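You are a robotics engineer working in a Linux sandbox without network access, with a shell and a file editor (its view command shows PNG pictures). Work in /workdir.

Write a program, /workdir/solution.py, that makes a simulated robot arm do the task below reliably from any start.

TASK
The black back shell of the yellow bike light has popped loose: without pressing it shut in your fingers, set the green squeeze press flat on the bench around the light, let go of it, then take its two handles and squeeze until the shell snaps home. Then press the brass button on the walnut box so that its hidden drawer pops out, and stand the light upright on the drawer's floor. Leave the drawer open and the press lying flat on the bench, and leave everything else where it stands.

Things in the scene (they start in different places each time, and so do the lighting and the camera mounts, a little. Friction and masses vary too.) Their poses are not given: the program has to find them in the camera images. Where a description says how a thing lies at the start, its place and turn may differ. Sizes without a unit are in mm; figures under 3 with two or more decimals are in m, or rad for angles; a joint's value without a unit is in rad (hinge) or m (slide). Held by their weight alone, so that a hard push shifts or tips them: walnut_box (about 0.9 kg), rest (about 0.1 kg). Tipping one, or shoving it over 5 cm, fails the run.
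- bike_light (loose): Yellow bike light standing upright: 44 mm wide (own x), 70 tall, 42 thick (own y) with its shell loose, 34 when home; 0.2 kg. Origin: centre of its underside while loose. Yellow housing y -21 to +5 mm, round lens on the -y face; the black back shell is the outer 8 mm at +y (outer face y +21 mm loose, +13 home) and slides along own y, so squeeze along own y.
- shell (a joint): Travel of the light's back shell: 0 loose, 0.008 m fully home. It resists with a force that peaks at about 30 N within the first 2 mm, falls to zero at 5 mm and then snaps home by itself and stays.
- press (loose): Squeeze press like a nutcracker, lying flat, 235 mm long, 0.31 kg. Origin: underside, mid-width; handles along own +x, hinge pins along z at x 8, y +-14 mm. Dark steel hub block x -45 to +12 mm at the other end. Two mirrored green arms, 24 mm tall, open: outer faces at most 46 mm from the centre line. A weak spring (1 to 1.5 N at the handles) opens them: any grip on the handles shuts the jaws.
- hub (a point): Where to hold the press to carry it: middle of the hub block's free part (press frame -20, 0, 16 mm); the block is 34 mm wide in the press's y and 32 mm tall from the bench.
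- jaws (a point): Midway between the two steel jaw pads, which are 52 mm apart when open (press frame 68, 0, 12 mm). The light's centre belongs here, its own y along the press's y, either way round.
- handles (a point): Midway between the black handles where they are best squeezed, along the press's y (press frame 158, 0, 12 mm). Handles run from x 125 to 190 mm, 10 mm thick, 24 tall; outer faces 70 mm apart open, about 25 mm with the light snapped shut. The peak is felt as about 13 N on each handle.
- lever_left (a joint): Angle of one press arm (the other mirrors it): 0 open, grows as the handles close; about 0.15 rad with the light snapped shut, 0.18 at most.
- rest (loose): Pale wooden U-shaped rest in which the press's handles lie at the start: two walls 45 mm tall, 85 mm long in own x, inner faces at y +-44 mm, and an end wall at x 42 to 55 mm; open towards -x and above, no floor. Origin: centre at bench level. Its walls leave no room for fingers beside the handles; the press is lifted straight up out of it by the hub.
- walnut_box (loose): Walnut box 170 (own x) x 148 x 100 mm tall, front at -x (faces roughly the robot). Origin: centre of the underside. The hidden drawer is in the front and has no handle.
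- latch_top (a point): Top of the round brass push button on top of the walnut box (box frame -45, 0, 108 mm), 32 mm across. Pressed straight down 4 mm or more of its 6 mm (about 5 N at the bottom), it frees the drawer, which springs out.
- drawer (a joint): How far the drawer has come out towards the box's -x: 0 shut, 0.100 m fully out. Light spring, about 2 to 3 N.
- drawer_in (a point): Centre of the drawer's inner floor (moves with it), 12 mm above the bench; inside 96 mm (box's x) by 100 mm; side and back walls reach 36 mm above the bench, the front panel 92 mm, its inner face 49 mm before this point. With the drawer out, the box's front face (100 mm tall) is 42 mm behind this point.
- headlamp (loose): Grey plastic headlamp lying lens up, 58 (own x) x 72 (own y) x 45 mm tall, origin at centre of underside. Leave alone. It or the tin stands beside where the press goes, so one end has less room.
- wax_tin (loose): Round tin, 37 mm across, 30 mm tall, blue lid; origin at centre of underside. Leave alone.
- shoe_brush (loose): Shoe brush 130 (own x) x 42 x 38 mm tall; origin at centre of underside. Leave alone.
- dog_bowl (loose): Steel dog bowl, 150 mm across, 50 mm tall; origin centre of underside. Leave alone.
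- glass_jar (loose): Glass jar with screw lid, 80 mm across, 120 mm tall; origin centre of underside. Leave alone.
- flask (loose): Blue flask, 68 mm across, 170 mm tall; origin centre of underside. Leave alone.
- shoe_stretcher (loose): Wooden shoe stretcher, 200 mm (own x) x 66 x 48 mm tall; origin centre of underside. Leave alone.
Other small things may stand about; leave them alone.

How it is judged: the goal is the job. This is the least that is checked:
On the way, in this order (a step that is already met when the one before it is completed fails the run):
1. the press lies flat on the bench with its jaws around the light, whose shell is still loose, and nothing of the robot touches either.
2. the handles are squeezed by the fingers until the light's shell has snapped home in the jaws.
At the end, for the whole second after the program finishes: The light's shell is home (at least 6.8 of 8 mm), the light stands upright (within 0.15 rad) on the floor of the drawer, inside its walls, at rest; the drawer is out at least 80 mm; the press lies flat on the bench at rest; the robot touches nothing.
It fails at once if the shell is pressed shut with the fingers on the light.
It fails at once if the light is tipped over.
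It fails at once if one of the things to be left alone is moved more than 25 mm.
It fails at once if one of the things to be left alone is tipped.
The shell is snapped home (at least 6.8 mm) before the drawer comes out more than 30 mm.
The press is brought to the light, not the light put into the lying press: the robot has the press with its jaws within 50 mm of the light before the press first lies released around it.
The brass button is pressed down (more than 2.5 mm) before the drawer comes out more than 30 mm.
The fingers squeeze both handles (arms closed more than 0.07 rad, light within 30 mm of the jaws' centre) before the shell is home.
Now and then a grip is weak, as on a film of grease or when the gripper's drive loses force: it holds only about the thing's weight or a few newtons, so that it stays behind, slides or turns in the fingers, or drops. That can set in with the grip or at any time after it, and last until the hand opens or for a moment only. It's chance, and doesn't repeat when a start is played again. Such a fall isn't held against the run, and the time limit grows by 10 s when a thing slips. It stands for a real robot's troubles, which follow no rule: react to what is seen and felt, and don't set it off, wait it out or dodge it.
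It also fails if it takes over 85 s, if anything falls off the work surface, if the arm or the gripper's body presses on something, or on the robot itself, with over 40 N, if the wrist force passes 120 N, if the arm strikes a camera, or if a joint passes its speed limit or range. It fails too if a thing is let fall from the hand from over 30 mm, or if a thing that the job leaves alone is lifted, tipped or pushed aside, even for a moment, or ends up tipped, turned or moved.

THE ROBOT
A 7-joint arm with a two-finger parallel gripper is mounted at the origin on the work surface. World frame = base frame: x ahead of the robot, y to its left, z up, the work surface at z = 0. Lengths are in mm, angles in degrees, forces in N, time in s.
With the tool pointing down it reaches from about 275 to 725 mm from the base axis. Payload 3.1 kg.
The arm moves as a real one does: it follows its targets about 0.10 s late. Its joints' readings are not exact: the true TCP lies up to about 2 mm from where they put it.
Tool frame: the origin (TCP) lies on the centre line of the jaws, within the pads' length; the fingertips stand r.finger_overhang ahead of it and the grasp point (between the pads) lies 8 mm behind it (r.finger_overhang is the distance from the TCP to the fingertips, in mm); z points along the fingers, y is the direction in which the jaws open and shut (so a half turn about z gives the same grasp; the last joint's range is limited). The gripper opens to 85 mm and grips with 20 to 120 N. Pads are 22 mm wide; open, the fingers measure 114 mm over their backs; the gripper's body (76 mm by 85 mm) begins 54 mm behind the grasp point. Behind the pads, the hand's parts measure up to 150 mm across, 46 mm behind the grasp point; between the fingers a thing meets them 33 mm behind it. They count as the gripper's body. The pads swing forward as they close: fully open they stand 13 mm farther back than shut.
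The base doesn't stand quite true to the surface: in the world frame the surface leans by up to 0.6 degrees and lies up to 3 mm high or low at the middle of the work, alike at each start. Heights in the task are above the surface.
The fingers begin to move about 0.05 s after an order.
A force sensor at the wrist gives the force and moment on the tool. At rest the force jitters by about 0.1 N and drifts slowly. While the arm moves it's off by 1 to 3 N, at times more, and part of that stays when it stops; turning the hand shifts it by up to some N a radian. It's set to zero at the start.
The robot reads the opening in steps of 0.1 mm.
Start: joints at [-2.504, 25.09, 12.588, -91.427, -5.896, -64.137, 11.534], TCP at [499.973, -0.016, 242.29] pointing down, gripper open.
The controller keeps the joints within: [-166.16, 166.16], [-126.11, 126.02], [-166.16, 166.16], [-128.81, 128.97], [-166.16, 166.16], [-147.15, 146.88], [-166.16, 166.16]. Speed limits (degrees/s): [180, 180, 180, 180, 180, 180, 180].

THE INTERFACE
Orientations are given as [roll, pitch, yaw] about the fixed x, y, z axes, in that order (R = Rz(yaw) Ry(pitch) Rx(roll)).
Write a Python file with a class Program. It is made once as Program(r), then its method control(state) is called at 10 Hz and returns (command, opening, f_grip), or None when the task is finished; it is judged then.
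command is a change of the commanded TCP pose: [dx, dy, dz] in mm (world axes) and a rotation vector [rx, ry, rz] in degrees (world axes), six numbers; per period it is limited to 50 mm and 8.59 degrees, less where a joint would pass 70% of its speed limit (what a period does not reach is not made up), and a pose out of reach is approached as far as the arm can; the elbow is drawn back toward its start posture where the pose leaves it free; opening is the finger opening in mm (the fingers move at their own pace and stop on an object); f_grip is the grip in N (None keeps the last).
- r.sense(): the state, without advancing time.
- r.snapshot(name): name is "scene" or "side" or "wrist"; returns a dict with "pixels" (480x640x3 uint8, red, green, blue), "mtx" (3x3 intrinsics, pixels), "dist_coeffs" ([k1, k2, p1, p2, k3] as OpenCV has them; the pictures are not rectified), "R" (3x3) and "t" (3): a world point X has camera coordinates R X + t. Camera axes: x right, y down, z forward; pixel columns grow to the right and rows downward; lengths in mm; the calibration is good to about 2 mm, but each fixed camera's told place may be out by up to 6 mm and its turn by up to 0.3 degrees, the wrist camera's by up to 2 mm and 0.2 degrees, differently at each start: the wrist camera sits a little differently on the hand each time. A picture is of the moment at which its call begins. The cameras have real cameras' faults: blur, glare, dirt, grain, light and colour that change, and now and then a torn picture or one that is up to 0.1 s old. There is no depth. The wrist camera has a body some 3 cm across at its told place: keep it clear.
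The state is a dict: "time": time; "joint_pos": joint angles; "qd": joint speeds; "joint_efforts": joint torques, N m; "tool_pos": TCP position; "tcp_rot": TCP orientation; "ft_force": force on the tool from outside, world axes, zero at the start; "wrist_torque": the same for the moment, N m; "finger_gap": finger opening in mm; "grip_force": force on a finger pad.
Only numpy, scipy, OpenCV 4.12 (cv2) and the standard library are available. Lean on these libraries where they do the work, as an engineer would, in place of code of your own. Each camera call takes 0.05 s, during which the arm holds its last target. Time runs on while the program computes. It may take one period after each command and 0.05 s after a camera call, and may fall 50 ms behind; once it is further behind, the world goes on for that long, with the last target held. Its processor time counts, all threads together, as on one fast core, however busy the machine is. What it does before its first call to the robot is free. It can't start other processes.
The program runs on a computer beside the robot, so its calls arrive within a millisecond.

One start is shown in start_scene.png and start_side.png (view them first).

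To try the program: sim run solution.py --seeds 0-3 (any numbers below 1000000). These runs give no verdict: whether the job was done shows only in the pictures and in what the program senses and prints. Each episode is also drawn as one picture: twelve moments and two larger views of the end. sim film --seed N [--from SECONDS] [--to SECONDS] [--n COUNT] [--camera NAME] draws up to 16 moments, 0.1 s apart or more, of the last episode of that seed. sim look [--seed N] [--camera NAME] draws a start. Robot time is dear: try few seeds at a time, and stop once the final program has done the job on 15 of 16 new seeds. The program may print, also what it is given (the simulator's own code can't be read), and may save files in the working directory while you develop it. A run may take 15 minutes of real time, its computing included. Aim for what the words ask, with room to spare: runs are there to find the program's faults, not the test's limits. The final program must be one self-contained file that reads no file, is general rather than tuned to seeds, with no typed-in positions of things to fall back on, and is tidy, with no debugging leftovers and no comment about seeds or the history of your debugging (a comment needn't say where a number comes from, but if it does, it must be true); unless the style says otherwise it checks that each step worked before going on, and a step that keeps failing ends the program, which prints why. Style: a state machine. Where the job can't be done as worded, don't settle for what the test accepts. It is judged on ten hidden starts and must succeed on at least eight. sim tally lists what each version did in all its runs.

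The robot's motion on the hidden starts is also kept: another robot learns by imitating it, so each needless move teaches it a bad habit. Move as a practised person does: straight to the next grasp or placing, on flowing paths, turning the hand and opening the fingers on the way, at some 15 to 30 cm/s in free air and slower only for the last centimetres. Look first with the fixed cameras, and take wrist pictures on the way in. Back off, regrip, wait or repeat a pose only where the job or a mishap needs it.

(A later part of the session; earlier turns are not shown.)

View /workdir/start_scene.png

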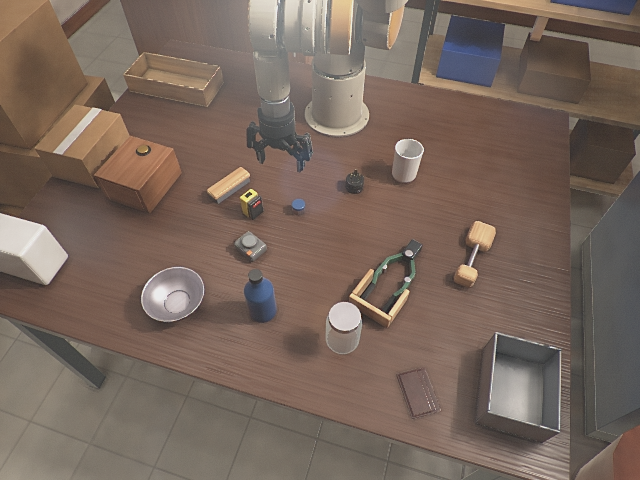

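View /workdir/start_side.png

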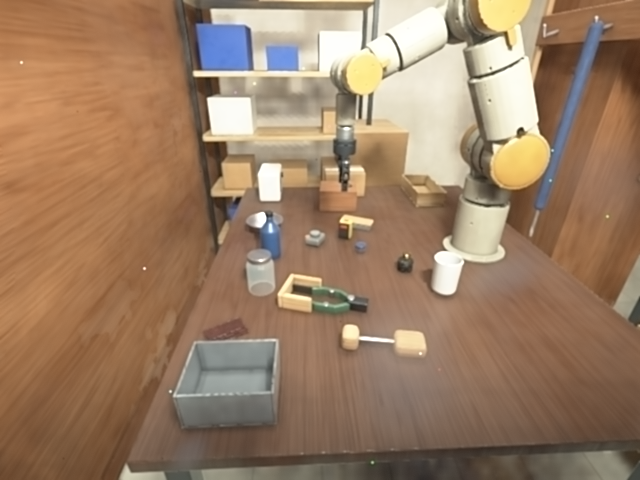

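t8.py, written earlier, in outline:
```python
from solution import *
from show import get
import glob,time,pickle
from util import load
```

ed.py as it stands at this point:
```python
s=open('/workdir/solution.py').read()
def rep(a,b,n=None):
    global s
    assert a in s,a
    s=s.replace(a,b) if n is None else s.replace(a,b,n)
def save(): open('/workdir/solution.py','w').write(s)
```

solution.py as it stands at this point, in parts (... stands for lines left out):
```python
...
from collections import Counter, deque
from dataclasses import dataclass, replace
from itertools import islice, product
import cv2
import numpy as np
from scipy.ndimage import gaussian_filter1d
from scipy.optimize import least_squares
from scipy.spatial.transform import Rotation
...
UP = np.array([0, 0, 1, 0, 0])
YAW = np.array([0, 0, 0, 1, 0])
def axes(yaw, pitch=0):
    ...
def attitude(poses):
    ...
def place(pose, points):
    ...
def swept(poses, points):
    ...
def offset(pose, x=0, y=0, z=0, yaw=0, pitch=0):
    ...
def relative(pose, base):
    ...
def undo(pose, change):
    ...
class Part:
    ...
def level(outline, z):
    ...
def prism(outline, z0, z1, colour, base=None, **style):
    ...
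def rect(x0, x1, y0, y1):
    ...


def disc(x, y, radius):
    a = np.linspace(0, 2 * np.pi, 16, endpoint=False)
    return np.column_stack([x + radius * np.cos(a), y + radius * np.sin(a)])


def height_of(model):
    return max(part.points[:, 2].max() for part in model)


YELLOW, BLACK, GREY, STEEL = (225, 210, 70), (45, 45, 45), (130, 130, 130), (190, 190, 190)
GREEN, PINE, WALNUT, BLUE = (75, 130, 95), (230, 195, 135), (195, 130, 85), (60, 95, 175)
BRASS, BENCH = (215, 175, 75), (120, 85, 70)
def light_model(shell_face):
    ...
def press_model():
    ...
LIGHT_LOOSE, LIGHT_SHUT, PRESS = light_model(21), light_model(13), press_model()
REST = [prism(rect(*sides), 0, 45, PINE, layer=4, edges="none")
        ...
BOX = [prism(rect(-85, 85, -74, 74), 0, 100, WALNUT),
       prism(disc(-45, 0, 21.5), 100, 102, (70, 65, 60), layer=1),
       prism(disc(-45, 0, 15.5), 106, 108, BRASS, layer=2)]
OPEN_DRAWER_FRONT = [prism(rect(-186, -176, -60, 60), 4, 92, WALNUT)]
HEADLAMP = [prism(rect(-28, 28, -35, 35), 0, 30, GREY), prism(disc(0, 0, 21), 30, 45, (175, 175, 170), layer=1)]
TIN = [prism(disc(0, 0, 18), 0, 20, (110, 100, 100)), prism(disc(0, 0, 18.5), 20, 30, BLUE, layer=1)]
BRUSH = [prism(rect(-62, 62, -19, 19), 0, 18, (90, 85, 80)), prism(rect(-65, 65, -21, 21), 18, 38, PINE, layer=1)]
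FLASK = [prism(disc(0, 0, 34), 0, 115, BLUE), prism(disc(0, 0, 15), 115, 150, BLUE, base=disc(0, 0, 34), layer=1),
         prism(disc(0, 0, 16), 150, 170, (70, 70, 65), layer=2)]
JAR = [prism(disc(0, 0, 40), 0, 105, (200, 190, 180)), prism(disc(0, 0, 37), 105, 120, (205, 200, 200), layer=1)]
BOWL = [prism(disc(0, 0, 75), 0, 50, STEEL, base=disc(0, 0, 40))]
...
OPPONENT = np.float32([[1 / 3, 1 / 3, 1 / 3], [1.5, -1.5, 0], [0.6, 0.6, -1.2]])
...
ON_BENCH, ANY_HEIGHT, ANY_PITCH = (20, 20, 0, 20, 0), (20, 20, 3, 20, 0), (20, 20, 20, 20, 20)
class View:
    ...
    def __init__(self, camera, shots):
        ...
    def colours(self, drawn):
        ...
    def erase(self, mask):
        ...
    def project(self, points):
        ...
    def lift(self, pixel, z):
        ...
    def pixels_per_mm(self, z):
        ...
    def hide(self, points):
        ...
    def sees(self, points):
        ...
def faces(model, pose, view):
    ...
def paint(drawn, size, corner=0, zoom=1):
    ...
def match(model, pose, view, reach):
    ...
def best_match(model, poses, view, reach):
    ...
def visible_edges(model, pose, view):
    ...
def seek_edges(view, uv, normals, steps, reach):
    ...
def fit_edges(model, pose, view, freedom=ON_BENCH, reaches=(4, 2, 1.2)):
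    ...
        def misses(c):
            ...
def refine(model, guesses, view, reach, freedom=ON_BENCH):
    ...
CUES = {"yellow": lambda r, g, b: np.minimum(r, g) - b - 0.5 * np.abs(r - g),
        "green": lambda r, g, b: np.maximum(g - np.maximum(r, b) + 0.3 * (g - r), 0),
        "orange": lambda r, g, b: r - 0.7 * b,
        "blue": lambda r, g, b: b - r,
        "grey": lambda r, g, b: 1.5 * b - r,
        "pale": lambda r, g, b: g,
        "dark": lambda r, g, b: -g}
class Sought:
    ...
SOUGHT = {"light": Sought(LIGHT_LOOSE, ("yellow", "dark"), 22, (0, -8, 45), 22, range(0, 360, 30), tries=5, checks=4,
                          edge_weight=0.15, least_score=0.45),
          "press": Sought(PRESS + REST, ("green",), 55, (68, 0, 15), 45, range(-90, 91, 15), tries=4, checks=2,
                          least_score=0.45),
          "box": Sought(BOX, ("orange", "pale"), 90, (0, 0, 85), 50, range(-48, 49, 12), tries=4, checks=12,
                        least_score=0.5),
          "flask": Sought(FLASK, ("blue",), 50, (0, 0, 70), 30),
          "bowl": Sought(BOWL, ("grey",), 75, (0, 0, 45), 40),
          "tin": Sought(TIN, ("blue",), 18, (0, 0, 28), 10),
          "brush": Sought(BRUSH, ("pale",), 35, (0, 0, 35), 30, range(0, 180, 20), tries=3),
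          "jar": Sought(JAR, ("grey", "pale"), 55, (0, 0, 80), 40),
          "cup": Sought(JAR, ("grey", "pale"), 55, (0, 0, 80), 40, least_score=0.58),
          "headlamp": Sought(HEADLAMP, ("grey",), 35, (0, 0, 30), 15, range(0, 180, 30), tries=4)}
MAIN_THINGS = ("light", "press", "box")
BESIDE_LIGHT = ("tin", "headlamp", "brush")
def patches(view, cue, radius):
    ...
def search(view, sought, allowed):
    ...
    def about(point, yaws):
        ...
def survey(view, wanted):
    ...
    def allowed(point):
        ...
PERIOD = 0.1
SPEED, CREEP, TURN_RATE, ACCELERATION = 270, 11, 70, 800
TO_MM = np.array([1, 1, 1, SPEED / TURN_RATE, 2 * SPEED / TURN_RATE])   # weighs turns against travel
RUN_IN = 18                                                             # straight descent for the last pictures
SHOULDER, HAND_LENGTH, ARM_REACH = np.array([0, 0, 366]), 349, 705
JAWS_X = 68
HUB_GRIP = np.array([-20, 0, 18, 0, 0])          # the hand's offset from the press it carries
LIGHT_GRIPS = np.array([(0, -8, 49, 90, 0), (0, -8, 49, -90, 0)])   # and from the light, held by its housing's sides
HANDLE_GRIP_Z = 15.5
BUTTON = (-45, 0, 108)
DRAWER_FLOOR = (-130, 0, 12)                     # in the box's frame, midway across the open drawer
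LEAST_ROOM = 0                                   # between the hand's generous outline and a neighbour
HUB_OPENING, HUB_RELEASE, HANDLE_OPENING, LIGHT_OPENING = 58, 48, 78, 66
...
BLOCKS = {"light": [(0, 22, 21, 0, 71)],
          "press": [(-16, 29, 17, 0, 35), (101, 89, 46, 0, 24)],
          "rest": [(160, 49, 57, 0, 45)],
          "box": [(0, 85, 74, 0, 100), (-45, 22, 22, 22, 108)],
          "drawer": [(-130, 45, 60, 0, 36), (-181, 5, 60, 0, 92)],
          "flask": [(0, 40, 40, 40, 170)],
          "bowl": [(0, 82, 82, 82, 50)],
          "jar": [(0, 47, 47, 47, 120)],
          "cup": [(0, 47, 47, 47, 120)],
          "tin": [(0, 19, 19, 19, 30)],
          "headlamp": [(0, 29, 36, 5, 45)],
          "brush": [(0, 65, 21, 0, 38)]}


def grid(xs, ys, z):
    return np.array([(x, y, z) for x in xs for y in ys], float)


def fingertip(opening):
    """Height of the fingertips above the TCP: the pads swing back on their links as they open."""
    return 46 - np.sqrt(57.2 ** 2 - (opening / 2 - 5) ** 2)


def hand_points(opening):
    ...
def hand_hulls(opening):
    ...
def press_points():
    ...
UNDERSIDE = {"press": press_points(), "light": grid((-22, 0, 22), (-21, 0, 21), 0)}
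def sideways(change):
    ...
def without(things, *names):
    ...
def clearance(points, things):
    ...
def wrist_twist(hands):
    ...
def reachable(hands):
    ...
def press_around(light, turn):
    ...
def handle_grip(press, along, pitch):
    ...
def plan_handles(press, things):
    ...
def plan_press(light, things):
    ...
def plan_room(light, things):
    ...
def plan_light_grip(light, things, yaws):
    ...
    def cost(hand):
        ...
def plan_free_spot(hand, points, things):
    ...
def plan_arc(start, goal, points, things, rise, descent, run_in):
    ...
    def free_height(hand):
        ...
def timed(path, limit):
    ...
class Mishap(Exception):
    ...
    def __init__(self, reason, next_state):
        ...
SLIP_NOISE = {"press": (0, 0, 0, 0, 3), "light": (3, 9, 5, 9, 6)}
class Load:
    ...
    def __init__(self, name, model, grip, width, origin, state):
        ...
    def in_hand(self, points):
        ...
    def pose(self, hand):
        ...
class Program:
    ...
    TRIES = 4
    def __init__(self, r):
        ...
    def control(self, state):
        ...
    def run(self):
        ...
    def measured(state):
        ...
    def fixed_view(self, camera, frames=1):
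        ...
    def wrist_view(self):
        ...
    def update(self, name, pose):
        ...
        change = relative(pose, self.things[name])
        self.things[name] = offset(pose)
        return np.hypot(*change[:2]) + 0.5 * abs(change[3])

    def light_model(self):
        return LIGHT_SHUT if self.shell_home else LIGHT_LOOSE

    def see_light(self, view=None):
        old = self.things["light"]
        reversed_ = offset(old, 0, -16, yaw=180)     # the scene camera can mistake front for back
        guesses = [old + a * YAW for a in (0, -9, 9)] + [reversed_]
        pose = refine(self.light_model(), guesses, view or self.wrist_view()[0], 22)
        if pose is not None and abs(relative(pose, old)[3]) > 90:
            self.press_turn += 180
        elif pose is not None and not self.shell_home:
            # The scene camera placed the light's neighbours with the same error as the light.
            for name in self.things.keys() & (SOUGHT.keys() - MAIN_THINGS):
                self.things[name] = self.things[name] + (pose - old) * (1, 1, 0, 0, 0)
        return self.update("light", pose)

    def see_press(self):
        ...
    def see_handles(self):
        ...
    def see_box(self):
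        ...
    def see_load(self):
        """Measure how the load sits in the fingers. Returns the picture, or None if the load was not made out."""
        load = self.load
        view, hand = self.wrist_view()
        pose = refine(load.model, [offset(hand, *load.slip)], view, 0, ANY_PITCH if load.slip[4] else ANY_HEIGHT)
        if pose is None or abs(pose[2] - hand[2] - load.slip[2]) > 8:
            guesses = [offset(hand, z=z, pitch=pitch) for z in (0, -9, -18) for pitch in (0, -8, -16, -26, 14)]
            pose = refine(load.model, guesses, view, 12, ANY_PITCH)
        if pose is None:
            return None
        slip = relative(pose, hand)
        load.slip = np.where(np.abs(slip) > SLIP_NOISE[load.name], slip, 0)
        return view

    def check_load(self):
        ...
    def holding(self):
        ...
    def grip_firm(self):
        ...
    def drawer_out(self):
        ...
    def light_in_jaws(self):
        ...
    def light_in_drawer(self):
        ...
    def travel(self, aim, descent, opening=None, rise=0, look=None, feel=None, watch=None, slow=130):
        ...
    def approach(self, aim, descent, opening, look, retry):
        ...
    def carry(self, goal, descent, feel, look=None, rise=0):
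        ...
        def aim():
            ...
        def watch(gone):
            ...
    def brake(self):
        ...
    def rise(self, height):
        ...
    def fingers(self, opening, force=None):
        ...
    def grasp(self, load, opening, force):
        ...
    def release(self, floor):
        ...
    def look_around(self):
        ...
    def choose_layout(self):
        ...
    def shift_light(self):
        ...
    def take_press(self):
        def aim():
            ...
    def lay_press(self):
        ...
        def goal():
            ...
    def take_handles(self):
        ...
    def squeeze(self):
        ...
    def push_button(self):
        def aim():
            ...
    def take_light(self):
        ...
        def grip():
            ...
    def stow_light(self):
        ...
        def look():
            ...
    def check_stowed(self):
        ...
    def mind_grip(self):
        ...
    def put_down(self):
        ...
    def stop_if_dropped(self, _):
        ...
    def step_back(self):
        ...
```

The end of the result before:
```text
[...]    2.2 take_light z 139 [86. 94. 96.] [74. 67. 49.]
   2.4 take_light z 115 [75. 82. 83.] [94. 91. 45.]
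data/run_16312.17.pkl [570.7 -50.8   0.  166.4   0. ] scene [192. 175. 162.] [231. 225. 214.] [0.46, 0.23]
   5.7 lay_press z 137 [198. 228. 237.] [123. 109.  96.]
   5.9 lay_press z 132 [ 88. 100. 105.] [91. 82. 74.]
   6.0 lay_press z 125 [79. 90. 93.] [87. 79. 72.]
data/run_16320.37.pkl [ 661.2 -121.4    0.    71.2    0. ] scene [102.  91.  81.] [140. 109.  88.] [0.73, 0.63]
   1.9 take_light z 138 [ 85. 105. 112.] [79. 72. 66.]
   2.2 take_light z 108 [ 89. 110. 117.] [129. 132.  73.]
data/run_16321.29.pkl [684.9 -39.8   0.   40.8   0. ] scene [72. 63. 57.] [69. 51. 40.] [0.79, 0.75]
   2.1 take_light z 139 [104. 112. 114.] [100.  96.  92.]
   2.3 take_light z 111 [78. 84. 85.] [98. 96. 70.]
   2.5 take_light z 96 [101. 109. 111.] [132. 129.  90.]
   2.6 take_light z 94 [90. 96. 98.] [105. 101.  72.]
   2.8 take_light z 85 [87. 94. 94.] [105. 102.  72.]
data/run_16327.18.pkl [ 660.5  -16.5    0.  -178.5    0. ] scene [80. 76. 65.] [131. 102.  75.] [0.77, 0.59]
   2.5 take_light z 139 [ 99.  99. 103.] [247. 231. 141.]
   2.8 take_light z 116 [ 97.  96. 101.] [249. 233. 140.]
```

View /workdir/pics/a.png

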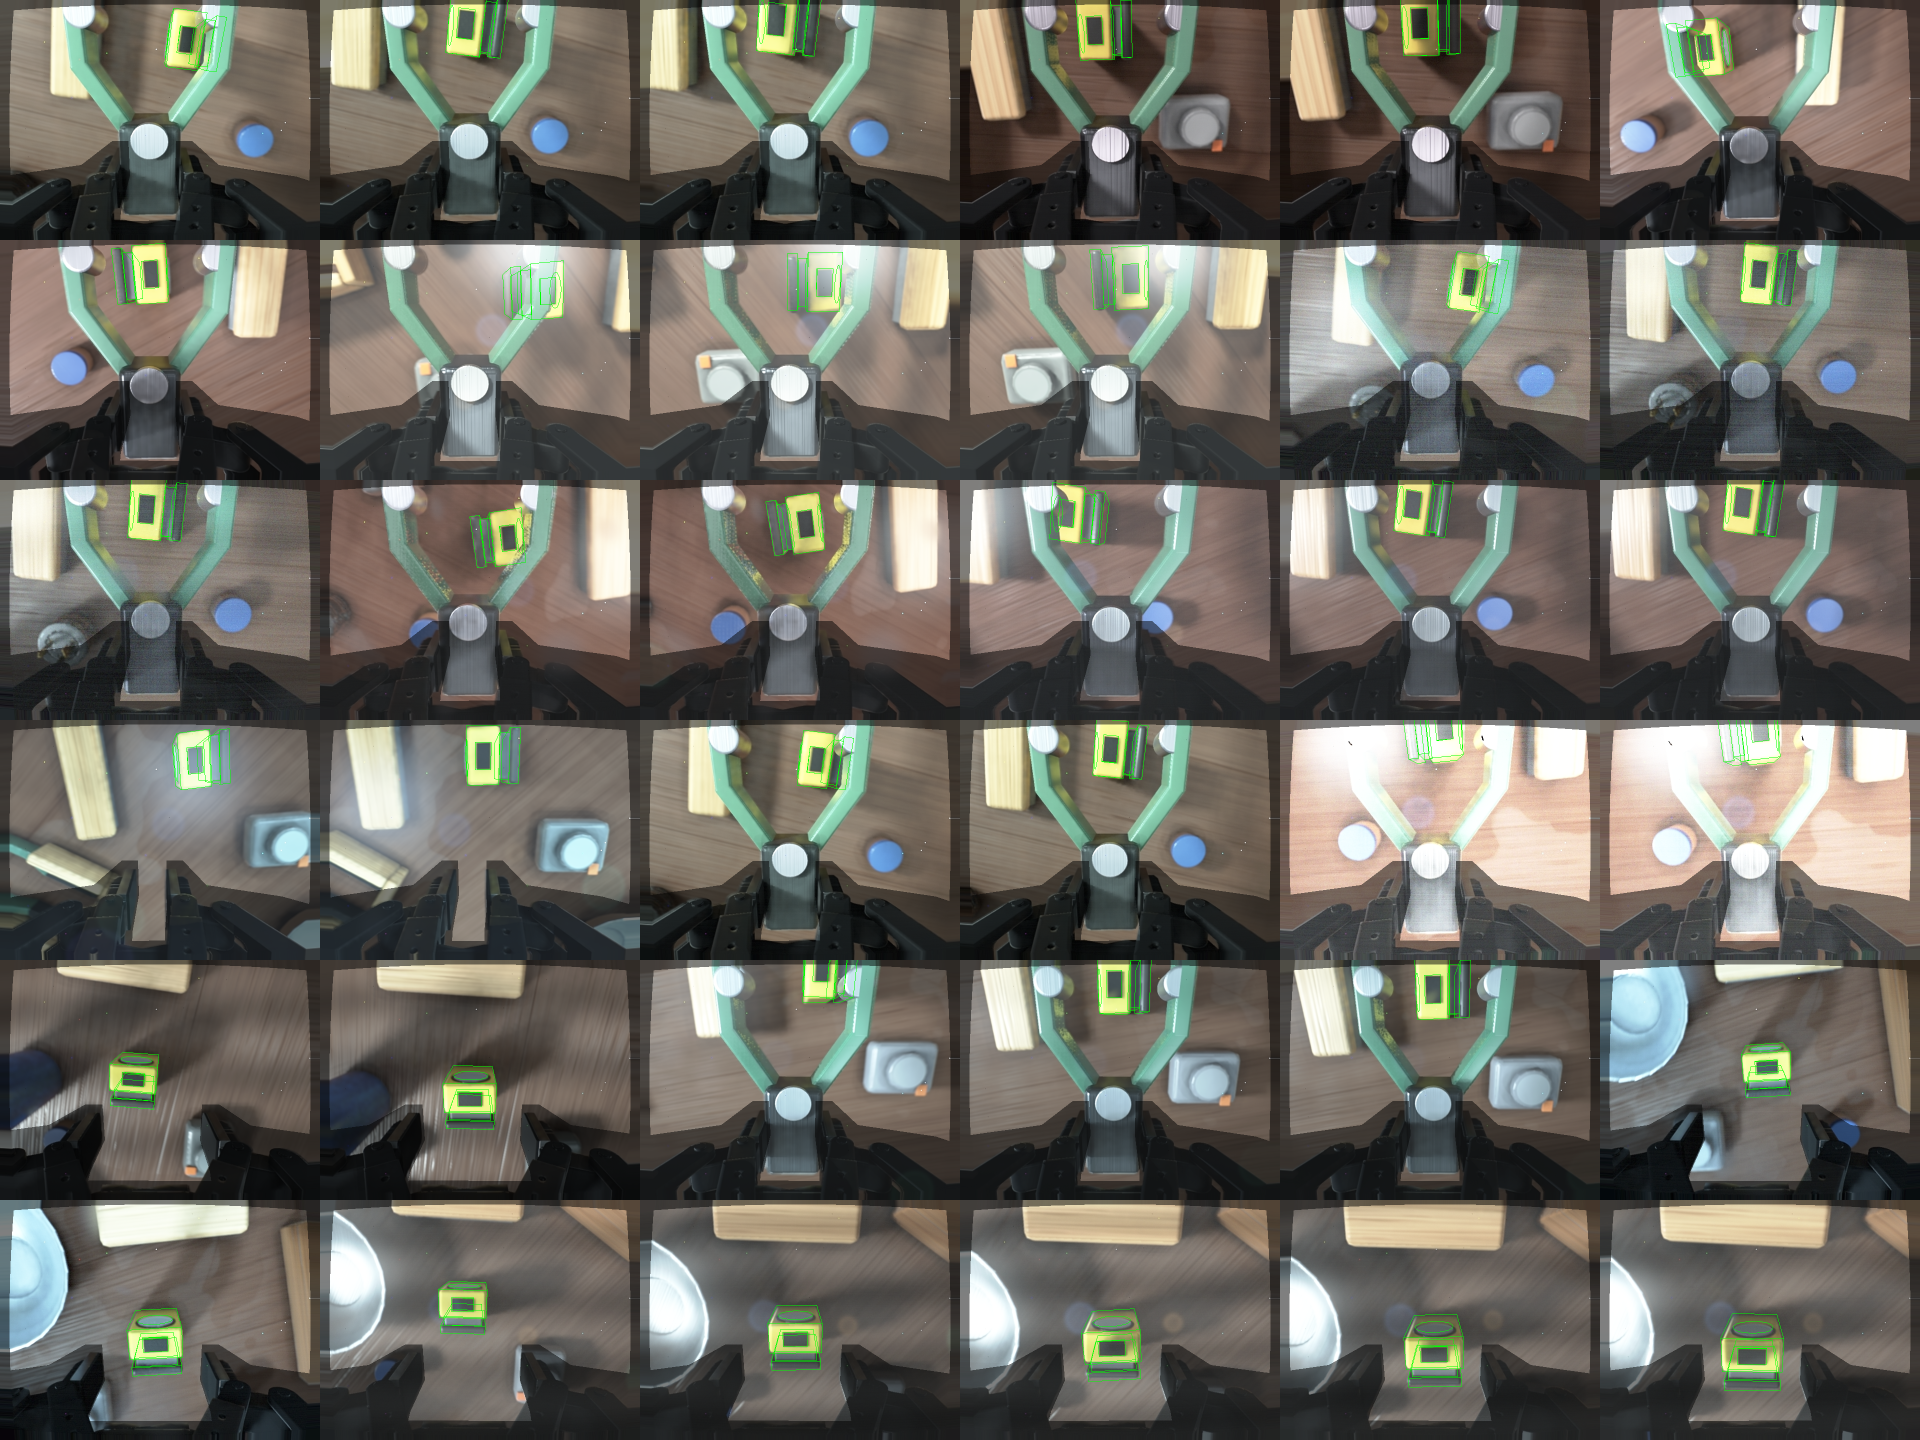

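```bash
cd /workdir && cat t11.py; cat > t14.py <<'E'
from t8 import *
import solution as S, glob,re
W=[];ims=[]
for f in sorted(glob.glob('data/run_*.pkl'),key=lambda f:float(f[9:-4]))[-16:]:
    rows,pics,things=pickle.load(open(f,'rb'))
    sc=[p for p in pics if p['name']=='scene'][:3]
    sv=View('scene',sc);F=survey(sv,{'light':SOUGHT['light']}); L=F['light']
    last=None
    for p in pics:
        if p['name']!='wrist': continue
        t=p['st']['time']; ph=[r.get('phase') for r in rows if r['time']<=t+.05]; ph=ph[-1] if ph else None
        if ph not in ('look_around','take_light','lay_press',None) or t>7: continue
        if any(r.get('phase') in('shift_light','squeeze') for r in rows if r['time']<t): continue
        v,hand=wv(p)
        if not v.sees(place(L,np.array([[0,0,70.]]))).all(): continue
        q=refine(LIGHT_LOOSE,[L+k*YAW for k in (0,-9,9)],v,22)
        if q is None: continue
        W.append((p,q)); last=v,q
    if last:
        v,q=last; c=v.project(place(q,(0,0,68))); ims.append(cv2.resize(cv2.getRectSubPix(v.pixels,(160,160),tuple(c)),(320,320))[:,:,::-1])
        c=sv.project(place(L,(0,0,40))); ims.append(cv2.resize(cv2.getRectSubPix(View('scene',sc).pixels,(53,53),tuple(c)),(320,320),interpolation=cv2.INTER_CUBIC)[:,:,::-1])
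items=[(i,[load(i)['scene']]) for i in range(24)]+[(int(re.findall(r'\d+',f)[0]),pickle.load(open(f,'rb'))['scenes']) for f in sorted(glob.glob('data/c1*.pkl'))]
SC=[(i,sh,survey(View('scene',sh),{'light':SOUGHT['light']})['light']) for i,sh in items]
pickle.dump((W,SC),open('data/fb.pk','wb'))
ims=ims[:30];ims+=[ims[0]*0]*(-len(ims)%6)
cv2.imwrite(f'pics/a.png',np.vstack([np.hstack(ims[i:i+6]) for i in range(0,len(ims),6)]))
E
python3 t14.py
```

View /workdir/pics/a.png

```text
from t8 import *
import sys
base=load(0)['scene']; ims=[]
def draw(im,model,pose,v,k,o):
    for part,idx,uv,c in faces(model,pose,v): cv2.polylines(im,[(((uv-o+.5)*k-.5)*16).astype(np.int32)],True,(0,255,0),1,16,4)
items=[(i,load(i)['scene']) for i in range(24)]+[(s,dict(base,pixels=cv2.imread(f'looks/{s}.png')[:,:,::-1].copy())) for s in range(100,180)]
for i,shot in items:
    v=View('scene',[shot]); F=survey(v,SOUGHT); s=f'{i} '
    if len(F)<9: s+='MISSING '+str(SOUGHT.keys()-F.keys())
    if all(n in F for n in MAIN_THINGS):
        F['rest']=F['press']; room,turn=plan_press(F['light'],F); L=F['light']
        s+=f" r{np.hypot(*L[:2]):.0f} room {room:.0f} yaw {press_around(L,turn)[3]:.0f} pressyaw {F['press'][3]:.0f} boxyaw {F['box'][3]:.0f}"
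        s+=' '+' '.join(f"{n[:4]}{relative(F[n],L)[:2].round().astype(int)}" for n in BESIDE_LIGHT if n in F)
        if room<=2: t=time.process_time(); s+=f' SHIFT {plan_room(L,F)} {time.process_time()-t:.2f}s'
    if i>=100 or 'SHIFT' in s or 'MISS' in s: print(s)
    if i>=100:
        im=v.pixels[90:390,80:560,::-1].copy()
        for n in SOUGHT:
            if n in F: draw(im,SOUGHT[n].model,F[n],v,1,(80,90))
        cv2.putText(im,str(i),(5,20),0,.7,(0,0,255),2); ims.append(im)
for k in range(4): cv2.imwrite(f'pics/m{k}.png',np.vstack([np.hstack(ims[i:i+4]) for i in range(20*k,20*k+20,4)]))
```

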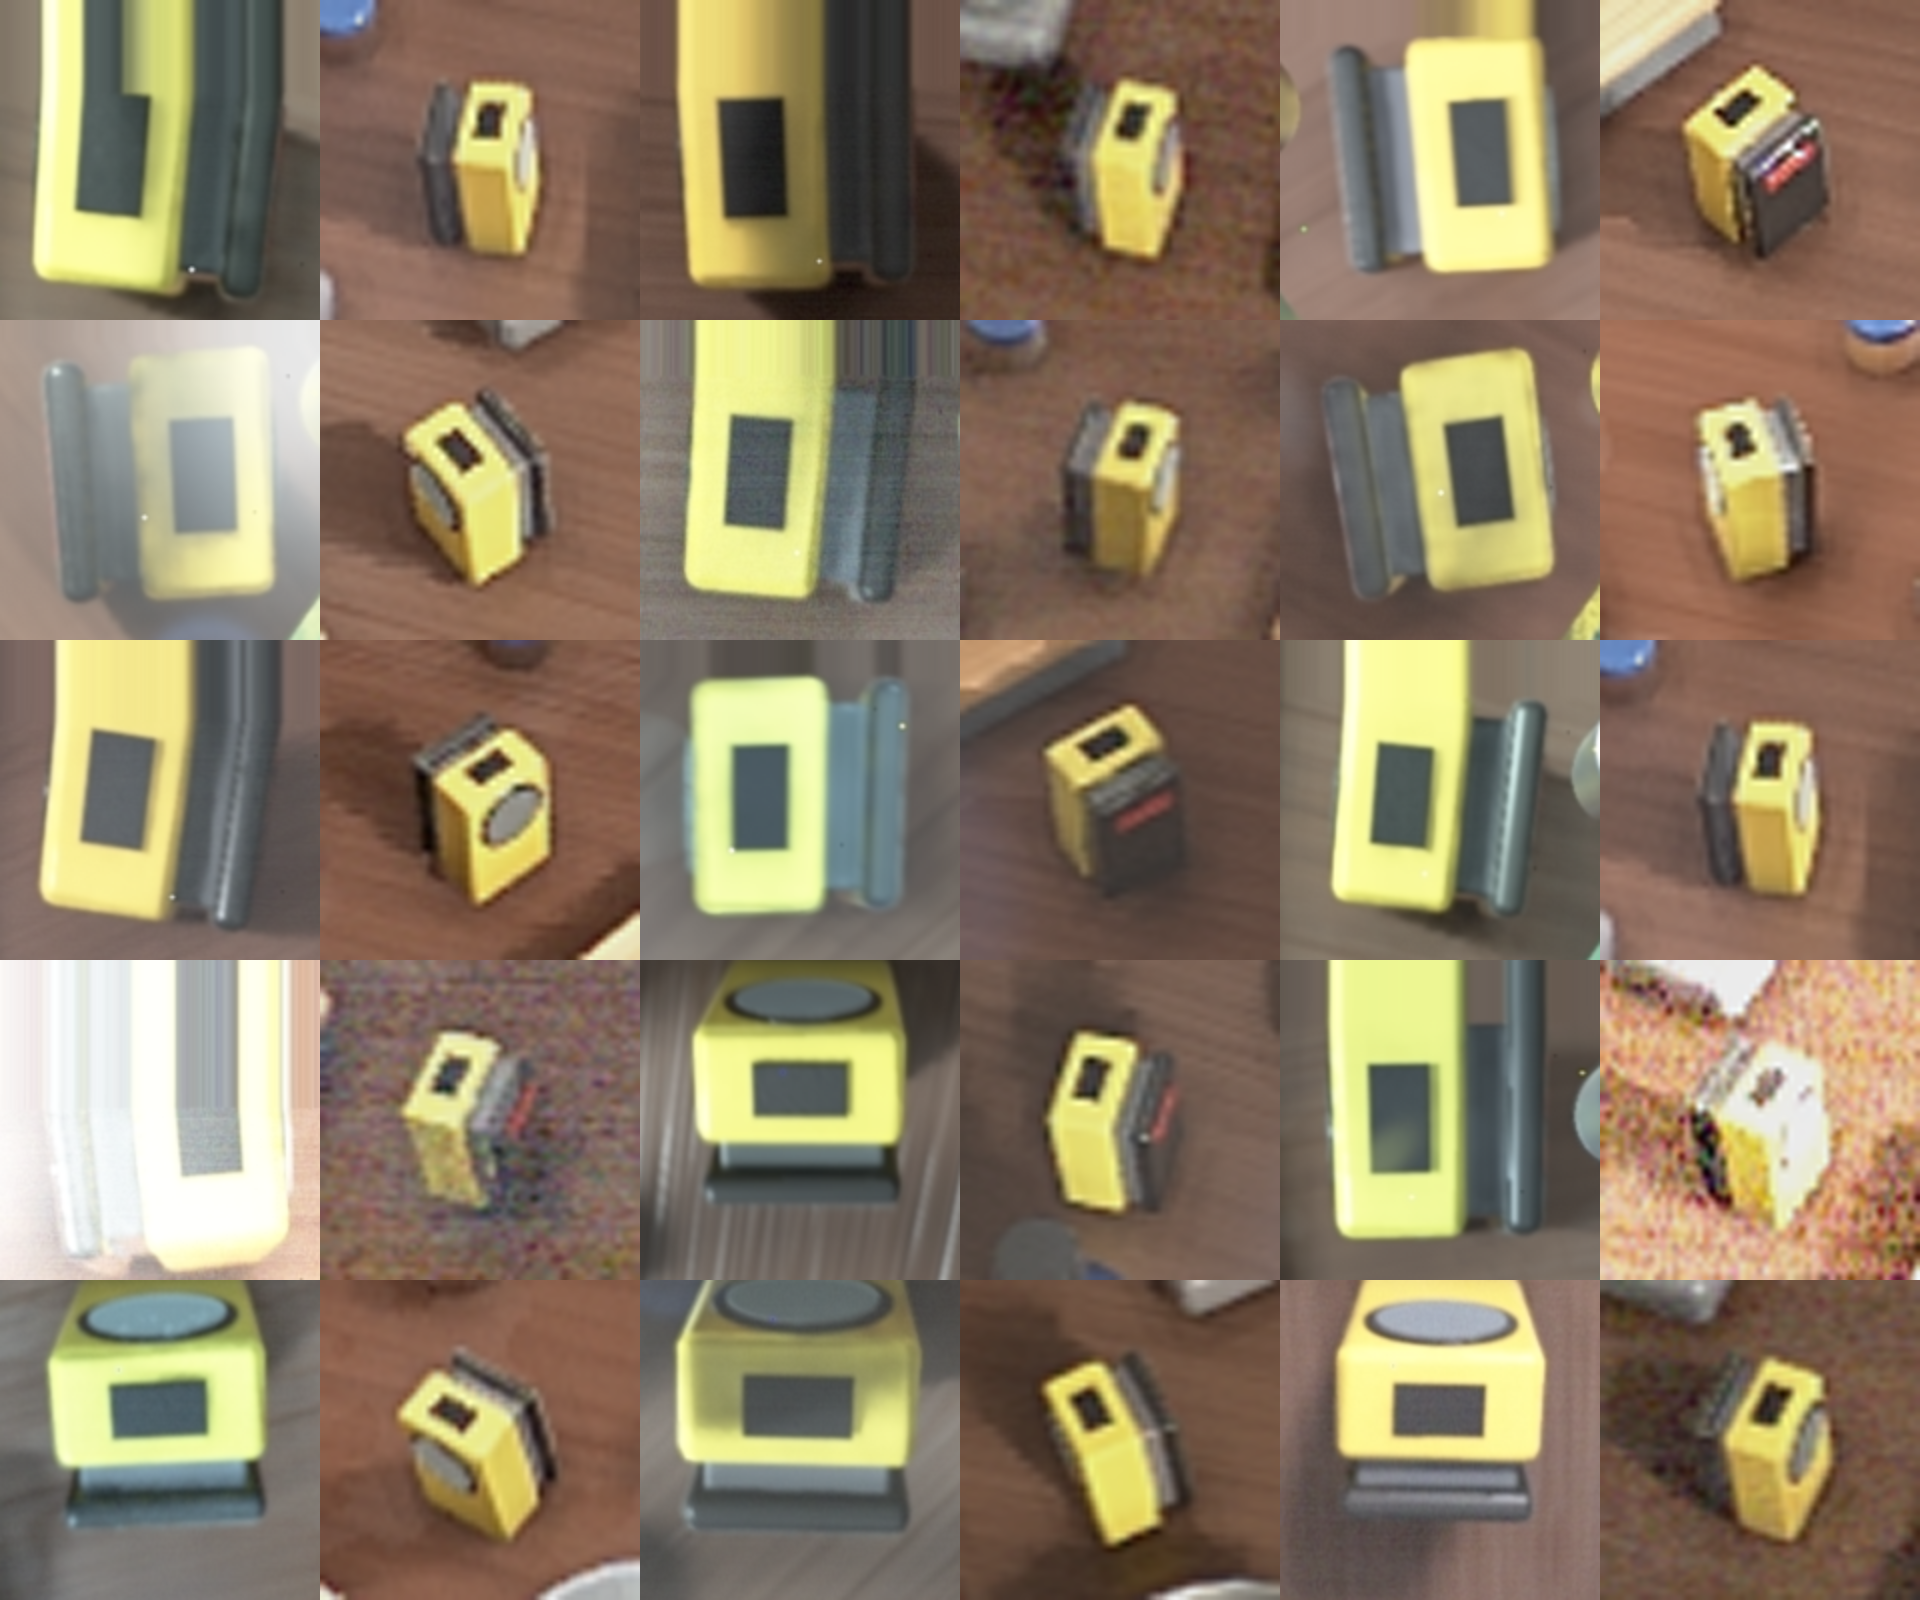

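```bash
cd /workdir && cat > t15.py <<'E'
from t8 import *
W,SC=pickle.load(open('data/fb.pk','rb'))
def blue(v,p):
    pts=place(p,grid(np.linspace(-16,16,9),(8,11,14,17,19),66)); ok=v.sees(pts)
    c,r=v.project(pts[ok]).round().astype(int).T
    if ok.mean()<.3: return np.nan
    rgb=v.rgb[r,c]; return np.mean(rgb[:,2]/(rgb.max(1)+1))
d=lambda v,p: (blue(v,p),blue(v,offset(p,0,-16,yaw=180)))
np.set_printoptions(precision=2)
a=np.array([d(wv(p)[0],q) for p,q in W]); print('wrist',np.sort(a[:,0]-a[:,1])); print(a.T)
r=[]
for i,sh,L in SC:
    v=View('scene',sh); x=d(v,L); r.append((x[0]-x[1],match(LIGHT_LOOSE,L,v,6)[0]-match(LIGHT_LOOSE,offset(L,0,-16,yaw=180),v,6)[0],i))
print(np.array(sorted(r)).T)
base=load(0)['scene'];r=[]
for s in range(100,180):
    v=View('scene',[dict(base,pixels=cv2.imread(f'looks/{s}.png')[:,:,::-1].copy())]); L=survey(v,{'light':SOUGHT['light']}).get('light')
    if L is None: print('miss',s); continue
    x=d(v,L); r.append((x[0]-x[1],match(LIGHT_LOOSE,L,v,6)[0]-match(LIGHT_LOOSE,offset(L,0,-16,yaw=180),v,6)[0],s))
print(np.array(sorted(r)).T[:,:20]); print(np.array(sorted(r,key=lambda x:x[1])).T[:,:20])
E
python3 t15.py
```

```text
wrist [0.   0.01 0.02 0.02 0.03 0.05 0.07 0.09 0.1  0.12 0.12 0.12 0.12 0.12 0.14 0.14 0.15 0.15 0.16 0.17 0.19 0.19 0.2  0.2  0.2  0.2  0.2  0.21 0.21 0.22 0.22 0.24 0.24 0.25 0.26 0.28 0.31 0.34]
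[[0.84 0.97 0.96 0.95 0.93 0.88 0.98 0.97 0.99 0.99 0.88 0.99 0.99 0.97 0.97 0.99 0.99 0.99 0.99 0.99 0.88 0.97 0.99 0.99 0.97 0.97 0.97 0.99 0.99 0.99 0.98 0.99 0.99 0.99 0.99 0.99 0.99 0.99]
 [0.77 0.79 0.72 0.61 0.62 0.74 0.78 0.87 0.94 0.97 0.87 0.87 0.87 0.83 0.7  0.97 0.79 0.79 0.99 0.96 0.76 0.78 0.79 0.77 0.76 0.71 0.76 0.79 0.79 0.85 0.77 0.9  0.87 0.86 0.83 0.84 0.75 0.74]]
[[ -0.04   0.02   0.03   0.04   0.04   0.05   0.05   0.06   0.06   0.07   0.08   0.09   0.1    0.12   0.13   0.14   0.14   0.15   0.15   0.16   0.17   0.18   0.18   0.18   0.19   0.19   0.19   0.19
    0.21   0.21   0.21   0.21   0.21   0.21   0.21   0.22   0.22   0.22   0.23   0.23   0.24   0.25   0.26   0.26   0.3    0.32]
 [  0.23   0.35   0.38   0.37   0.34   0.09   0.18   0.04   0.06   0.32   0.05   0.26   0.3    0.27   0.22   0.1    0.17   0.14   0.21   0.18   0.24   0.18   0.07   0.07   0.1    0.2    0.1    0.17
    0.01   0.11   0.21   0.04   0.05   0.14   0.24   0.25   0.25   0.18   0.16   0.13   0.16   0.12   0.17   0.14   0.15   0.24]
 [146.    13.   170.     9.    15.    20.   129.   123.   102.   171.   109.   147.   140.    23.    21.   107.    14.   165.   101.     6.   155.   120.    16.    12.   143.    19.   156.     4.
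    2.     5.   159.   135.    11.     1.     7.   118.    10.    17.   151.   113.     0.    18.     8.    22.   173.     3.  ]]
[[ -0.08  -0.05  -0.04  -0.04  -0.03  -0.    -0.     0.     0.02   0.05   0.06   0.06   0.07   0.08   0.08   0.09   0.09   0.1    0.11   0.11]
 [  0.     0.04   0.22  -0.05   0.38   0.43   0.29   0.35   0.36   0.04   0.15   0.05   0.15   0.24   0.31   0.12   0.26   0.27   0.07   0.24]
 [109.   160.   146.   102.   116.   158.   127.   104.   170.   123.   150.   128.   129.   169.   171.   130.   147.   115.   112.   142.  ]]
[[ -0.04  -0.08   0.21   0.15  -0.05   0.05   0.11   0.06   0.17   0.19   0.11   0.24   0.11   0.16   0.21   0.18   0.12   0.24   0.19   0.2 ]
 [ -0.05   0.     0.03   0.03   0.04   0.04   0.04   0.05   0.06   0.06   0.06   0.06   0.07   0.08   0.08   0.08   0.09   0.09   0.09   0.09]
 [102.   109.   135.   131.   160.   123.   154.   128.   119.   132.   179.   124.   112.   107.   167.   100.   111.   175.   156.   139.  ]]
```

```bash
cd /workdir && cat > p.py <<'E'
from ed import *
rep('''        reversed_ = offset(old, 0, -16, yaw=180)     # the scene camera can mistake front for back
        guesses = [old + a * YAW for a in (0, -9, 9)] + [reversed_]
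        pose = refine(self.light_model(), guesses, view or self.wrist_view()[0], 22)
        if pose is not None and abs(relative(pose, old)[3]) > 90:
            self.press_turn += 180
        elif pose is not None and not self.shell_home:
            # The scene camera placed the light's neighbours with the same error as the light.
            for name in self.things.keys() & (SOUGHT.keys() - MAIN_THINGS):
                self.things[name] = self.things[name] + (pose - old) * (1, 1, 0, 0, 0)
''','''        pose = refine(self.light_model(), [old + a * YAW for a in (0, -9, 9)], view, 22)
        if pose is not None and not self.shell_home:
            # The scene camera placed the light's neighbours with the same error as the light.
            for name in self.things.keys() & (SOUGHT.keys() - MAIN_THINGS):
                self.things[name] = self.things[name] + (pose - old) * (1, 1, 0, 0, 0)
            turned = offset(pose, *TURNED_ROUND)
            if shell_likeness(turned, view) > shell_likeness(pose, view) + 0.07:
                pose, self.press_turn = turned, self.press_turn + 180
''')
rep('''    def see_light(self, view=None):
        old = self.things["light"]
''','''    def see_light(self, view=None):
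        old, view = self.things["light"], view or self.wrist_view()[0]
''')
rep('''CUES = {''','''# The light's housing looks the same from above after this offset, so the scene camera can mistake front for back.
TURNED_ROUND = (0, -16, 0, 180)


def shell_likeness(light, view):
    """How blue-grey a picture is where the top of the light's loose shell should be (nan if that is hidden)."""
    points = place(light, grid(np.linspace(-16, 16, 9), (8, 11, 14, 17, 19), 66))
    columns, rows = view.project(points[view.sees(points)]).astype(int).T
    rgb = view.rgb[rows, columns]
    return np.mean(rgb[:, 2] / (rgb.max(1) + 1)) if len(rgb) > len(points) / 3 else np.nan


CUES = {''')
rep('''def grid(xs, ys, z):
    return np.array([(x, y, z) for x in xs for y in ys], float)


''','')
rep('''def height_of(''','''def grid(xs, ys, z):
    return np.array([(x, y, z) for x in xs for y in ys], float)


def height_of(''')
rep('''Returns the picture, or None if the load was not made out."""''','''Returns the picture with the load masked out, or None."""''')
rep('''        slip = relative(pose, hand)
''','''        for part in load.model:
            view.hide(place(pose, part.points))
        slip = relative(pose, hand)
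''')
save()
E
python3 p.py; cat > t16.py <<'E'
from t8 import *
import re
def f(v,box):
    p,a=fit_edges(OPEN_DRAWER_FRONT,box,v,reaches=(9,5)); return round(a,2),round(relative(p,box)[0])
print('closed')
out=[]
for i in range(24):
    d=load(i); v=View('scene',[d['scene']]); B=survey(v,{'box':SOUGHT['box']})['box']; out.append((f(View('scene',[d['scene']]),B),f(View('side',[d['side']]),B)))
for g in sorted(glob.glob('data/c1*.pkl')):
    d=pickle.load(open(g,'rb')); B=survey(View('scene',d['scenes']),{'box':SOUGHT['box']})['box']; out.append([f(View('scene',[s]),B) for s in d['scenes']])
print(out)
print('open')
for g in sorted(glob.glob('data/run_*.pkl')):
    rows,pics,things=pickle.load(open(g,'rb'))
    sc=[p for p in pics if p['name']=='scene'][:3]
    B=survey(View('scene',sc),{'box':SOUGHT['box']})['box']
    print(g,B,[(p['name'],round(p['st']['time'],1),f(View(p['name'],[p]),B)) for p in pics if p['name']!='wrist' and p['st']['time']>10])
E
python3 t16.py
```

```text
closed
[((0.0, 0), (0.0, 0)), ((np.float64(0.44), 0), (0.0, 0)), ((0.0, 0), (0.0, 0)), ((0.0, 0), (0.0, 0)), ((0.0, 0), (0.0, 0)), ((0.0, 3), (0.0, 0)), ((np.float64(0.21), -5), (0.0, 0)), ((0.0, 0), (0.0, 0)), ((0.0, 0), (0.0, 0)), ((0.0, 0), (0.0, 0)), ((0.0, 0), (0.0, 0)), ((0.0, 0), (0.0, 0)), ((0.0, -8), (0.0, 0)), ((0.0, 0), (0.0, 0)), ((np.float64(0.46), 8), (0.0, 0)), ((0.0, 0), (0.0, 0)), ((0.0, 0), (0.0, 0)), ((np.float64(0.25), -9), (0.0, 0)), ((0.0, 0), (0.0, 0)), ((0.0, 0), (0.0, 0)), ((0.0, 0), (0.0, 0)), ((0.0, 0), (0.0, 0)), ((0.0, 0), (0.0, 0)), ((0.0, 0), (0.0, 0)), [(0.0, 0), (0.0, 0), (0.0, 0)], [(0.0, 0), (0.0, 0), (0.0, 0)], [(0.0, 0), (0.0, 0), (0.0, 0)], [(0.0, 0), (0.0, 0), (0.0, 0)], [(0.0, 0), (0.0, 0), (0.0, 0)], [(np.float64(0.24), 0), (np.float64(0.24), 0), (np.float64(0.24), 0)], [(0.0, 0), (0.0, 0), (0.0, 0)], [(0.0, 0), (0.0, 0), (0.0, 0)], [(0.0, 0), (0.0, 0), (0.0, 0)], [(0.0, 0), (0.0, 0), (0.0, 0)], [(0.0, 0), (0.0, 0), (0.0, 0)], [(0.0, 0), (0.0, 0), (0.0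, 0)], [(np.float64(0.46), 8), (np.float64(0.47), -2), (np.float64(0.41), 9)], [(0.0, 0), (0.0, 0), (0.0, 0)], [(0.0, 0), (0.0, 0), (0.0, 0)], [(0.0, 0), (0.0, 0), (0.0, 0)], [(0.0, 0), (0.0, 0), (0.0, 0)], [(0.0, 0), (0.0, 0), (0.0, 0)], [(0.0, 0), (0.0, 0), (0.0, 0)], [(0.0, 0), (0.0, 0), (0.0, 0)], [(0.0, 0), (0.0, 0), (0.0, 0)], [(0.0, 0), (0.0, 0), (0.0, 0)]]
open
data/run_14697.49.pkl [571.7 357.8   0.    7.2   0. ] [('scene', 14.6, (0.0, 0)), ('scene', 14.7, (0.0, 0)), ('scene', 14.7, (0.0, 0)), ('scene', 15.2, (0.0, 0)), ('scene', 15.2, (0.0, 0)), ('scene', 15.3, (0.0, 0)), ('scene', 15.7, (0.0, 0)), ('scene', 15.8, (0.0, 0)), ('scene', 15.8, (0.0, 0)), ('scene', 18.8, (0.0, 0)), ('scene', 18.8, (0.0, 0)), ('scene', 18.9, (0.0, 0)), ('scene', 19.3, (0.0, 0)), ('scene', 19.4, (0.0, 0)), ('scene', 19.4, (0.0, 0))]
data/run_14928.63.pkl [571.7 357.8   0.    7.2   0. ] [('scene', 17.6, (np.float64(0.64), 2)), ('scene', 22.6, (np.float64(0.7), 2))]
data/run_15000.27.pkl [ 562.1 -416.4    0.    -7.4    0. ] []
data/run_15014.05.pkl [455.7 226.3   0.   -3.2   0. ] [('scene', 16.4, (np.float64(1.0), -1)), ('side', 16.4, (0.0, 0)), ('scene', 21.5, (np.float64(0.83), -1))]
data/run_15014.22.pkl [588.2 405.2   0.    1.1   0. ] [('scene', 17.4, (np.float64(0.73), 2)), ('side', 17.4, (np.float64(1.0), -3)), ('scene', 22.9, (np.float64(0.69), 4))]
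data/run_15014.88.pkl [ 581.6 -309.9    0.    -8.     0. ] [('scene', 18.6, (np.float64(0.63), -1)), ('side', 18.7, (np.float64(0.92), 6)), ('scene', 23.9, (np.float64(0.55), -1))]
data/run_15032.17.pkl [ 531.4 -233.3    0.     3.2    0. ] [('scene', 15.7, (np.float64(0.59), -2)), ('side', 15.7, (0.0, 0)), ('scene', 20.7, (np.float64(0.74), -2))]
data/run_15046.49.pkl [ 508.6 -340.9    0.     4.7    0. ] [('scene', 17.1, (np.float64(1.0), -3)), ('side', 17.2, (0.0, 0)), ('scene', 22.2, (np.float64(0.94), -2))]
data/run_15049.93.pkl [503.  383.5   0.    4.7   0. ] [('scene', 18.0, (np.float64(1.0), -2)), ('side', 18.0, (np.float64(1.0), 8)), ('scene', 22.9, (np.float64(0.78), -1))]
data/run_15055.60.pkl [597.2 329.1   0.   -4.7   0. ] []
data/run_15619.78.pkl [663.2 282.4  -0.    6.4   0. ] []
data/run_15644.21.pkl [ 562.1 -416.4    0.    -7.4    0. ] [('scene', 17.5, (np.float64(0.6), -2))]
data/run_15646.25.pkl [651.9 211.9   0.   -4.5   0. ] [('scene', 17.3, (np.float64(0.7), -2))]
data/run_15653.05.pkl [625.2 358.8   0.    4.7   0. ] [('scene', 22.3, (np.float64(0.58), 0))]
data/run_16312.17.pkl [ 610.8 -345.5    0.    -2.7    0. ] [('scene', 17.0, (np.float64(0.71), -3))]
data/run_16320.37.pkl [ 637.3 -338.8    0.    -2.2    0. ] [('scene', 23.5, (np.float64(0.82), -5))]
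data/run_16321.29.pkl [ 617.3 -268.9    0.     8.5    0. ] [('scene', 25.3, (np.float64(1.0), -1))]
data/run_16327.18.pkl [663.2 282.4  -0.    6.4   0. ] [('scene', 21.7, (np.float64(0.6), 0)), ('side', 21.7, (0.0, 0)), ('scene', 21.8, (np.float64(0.65), 0))]
```

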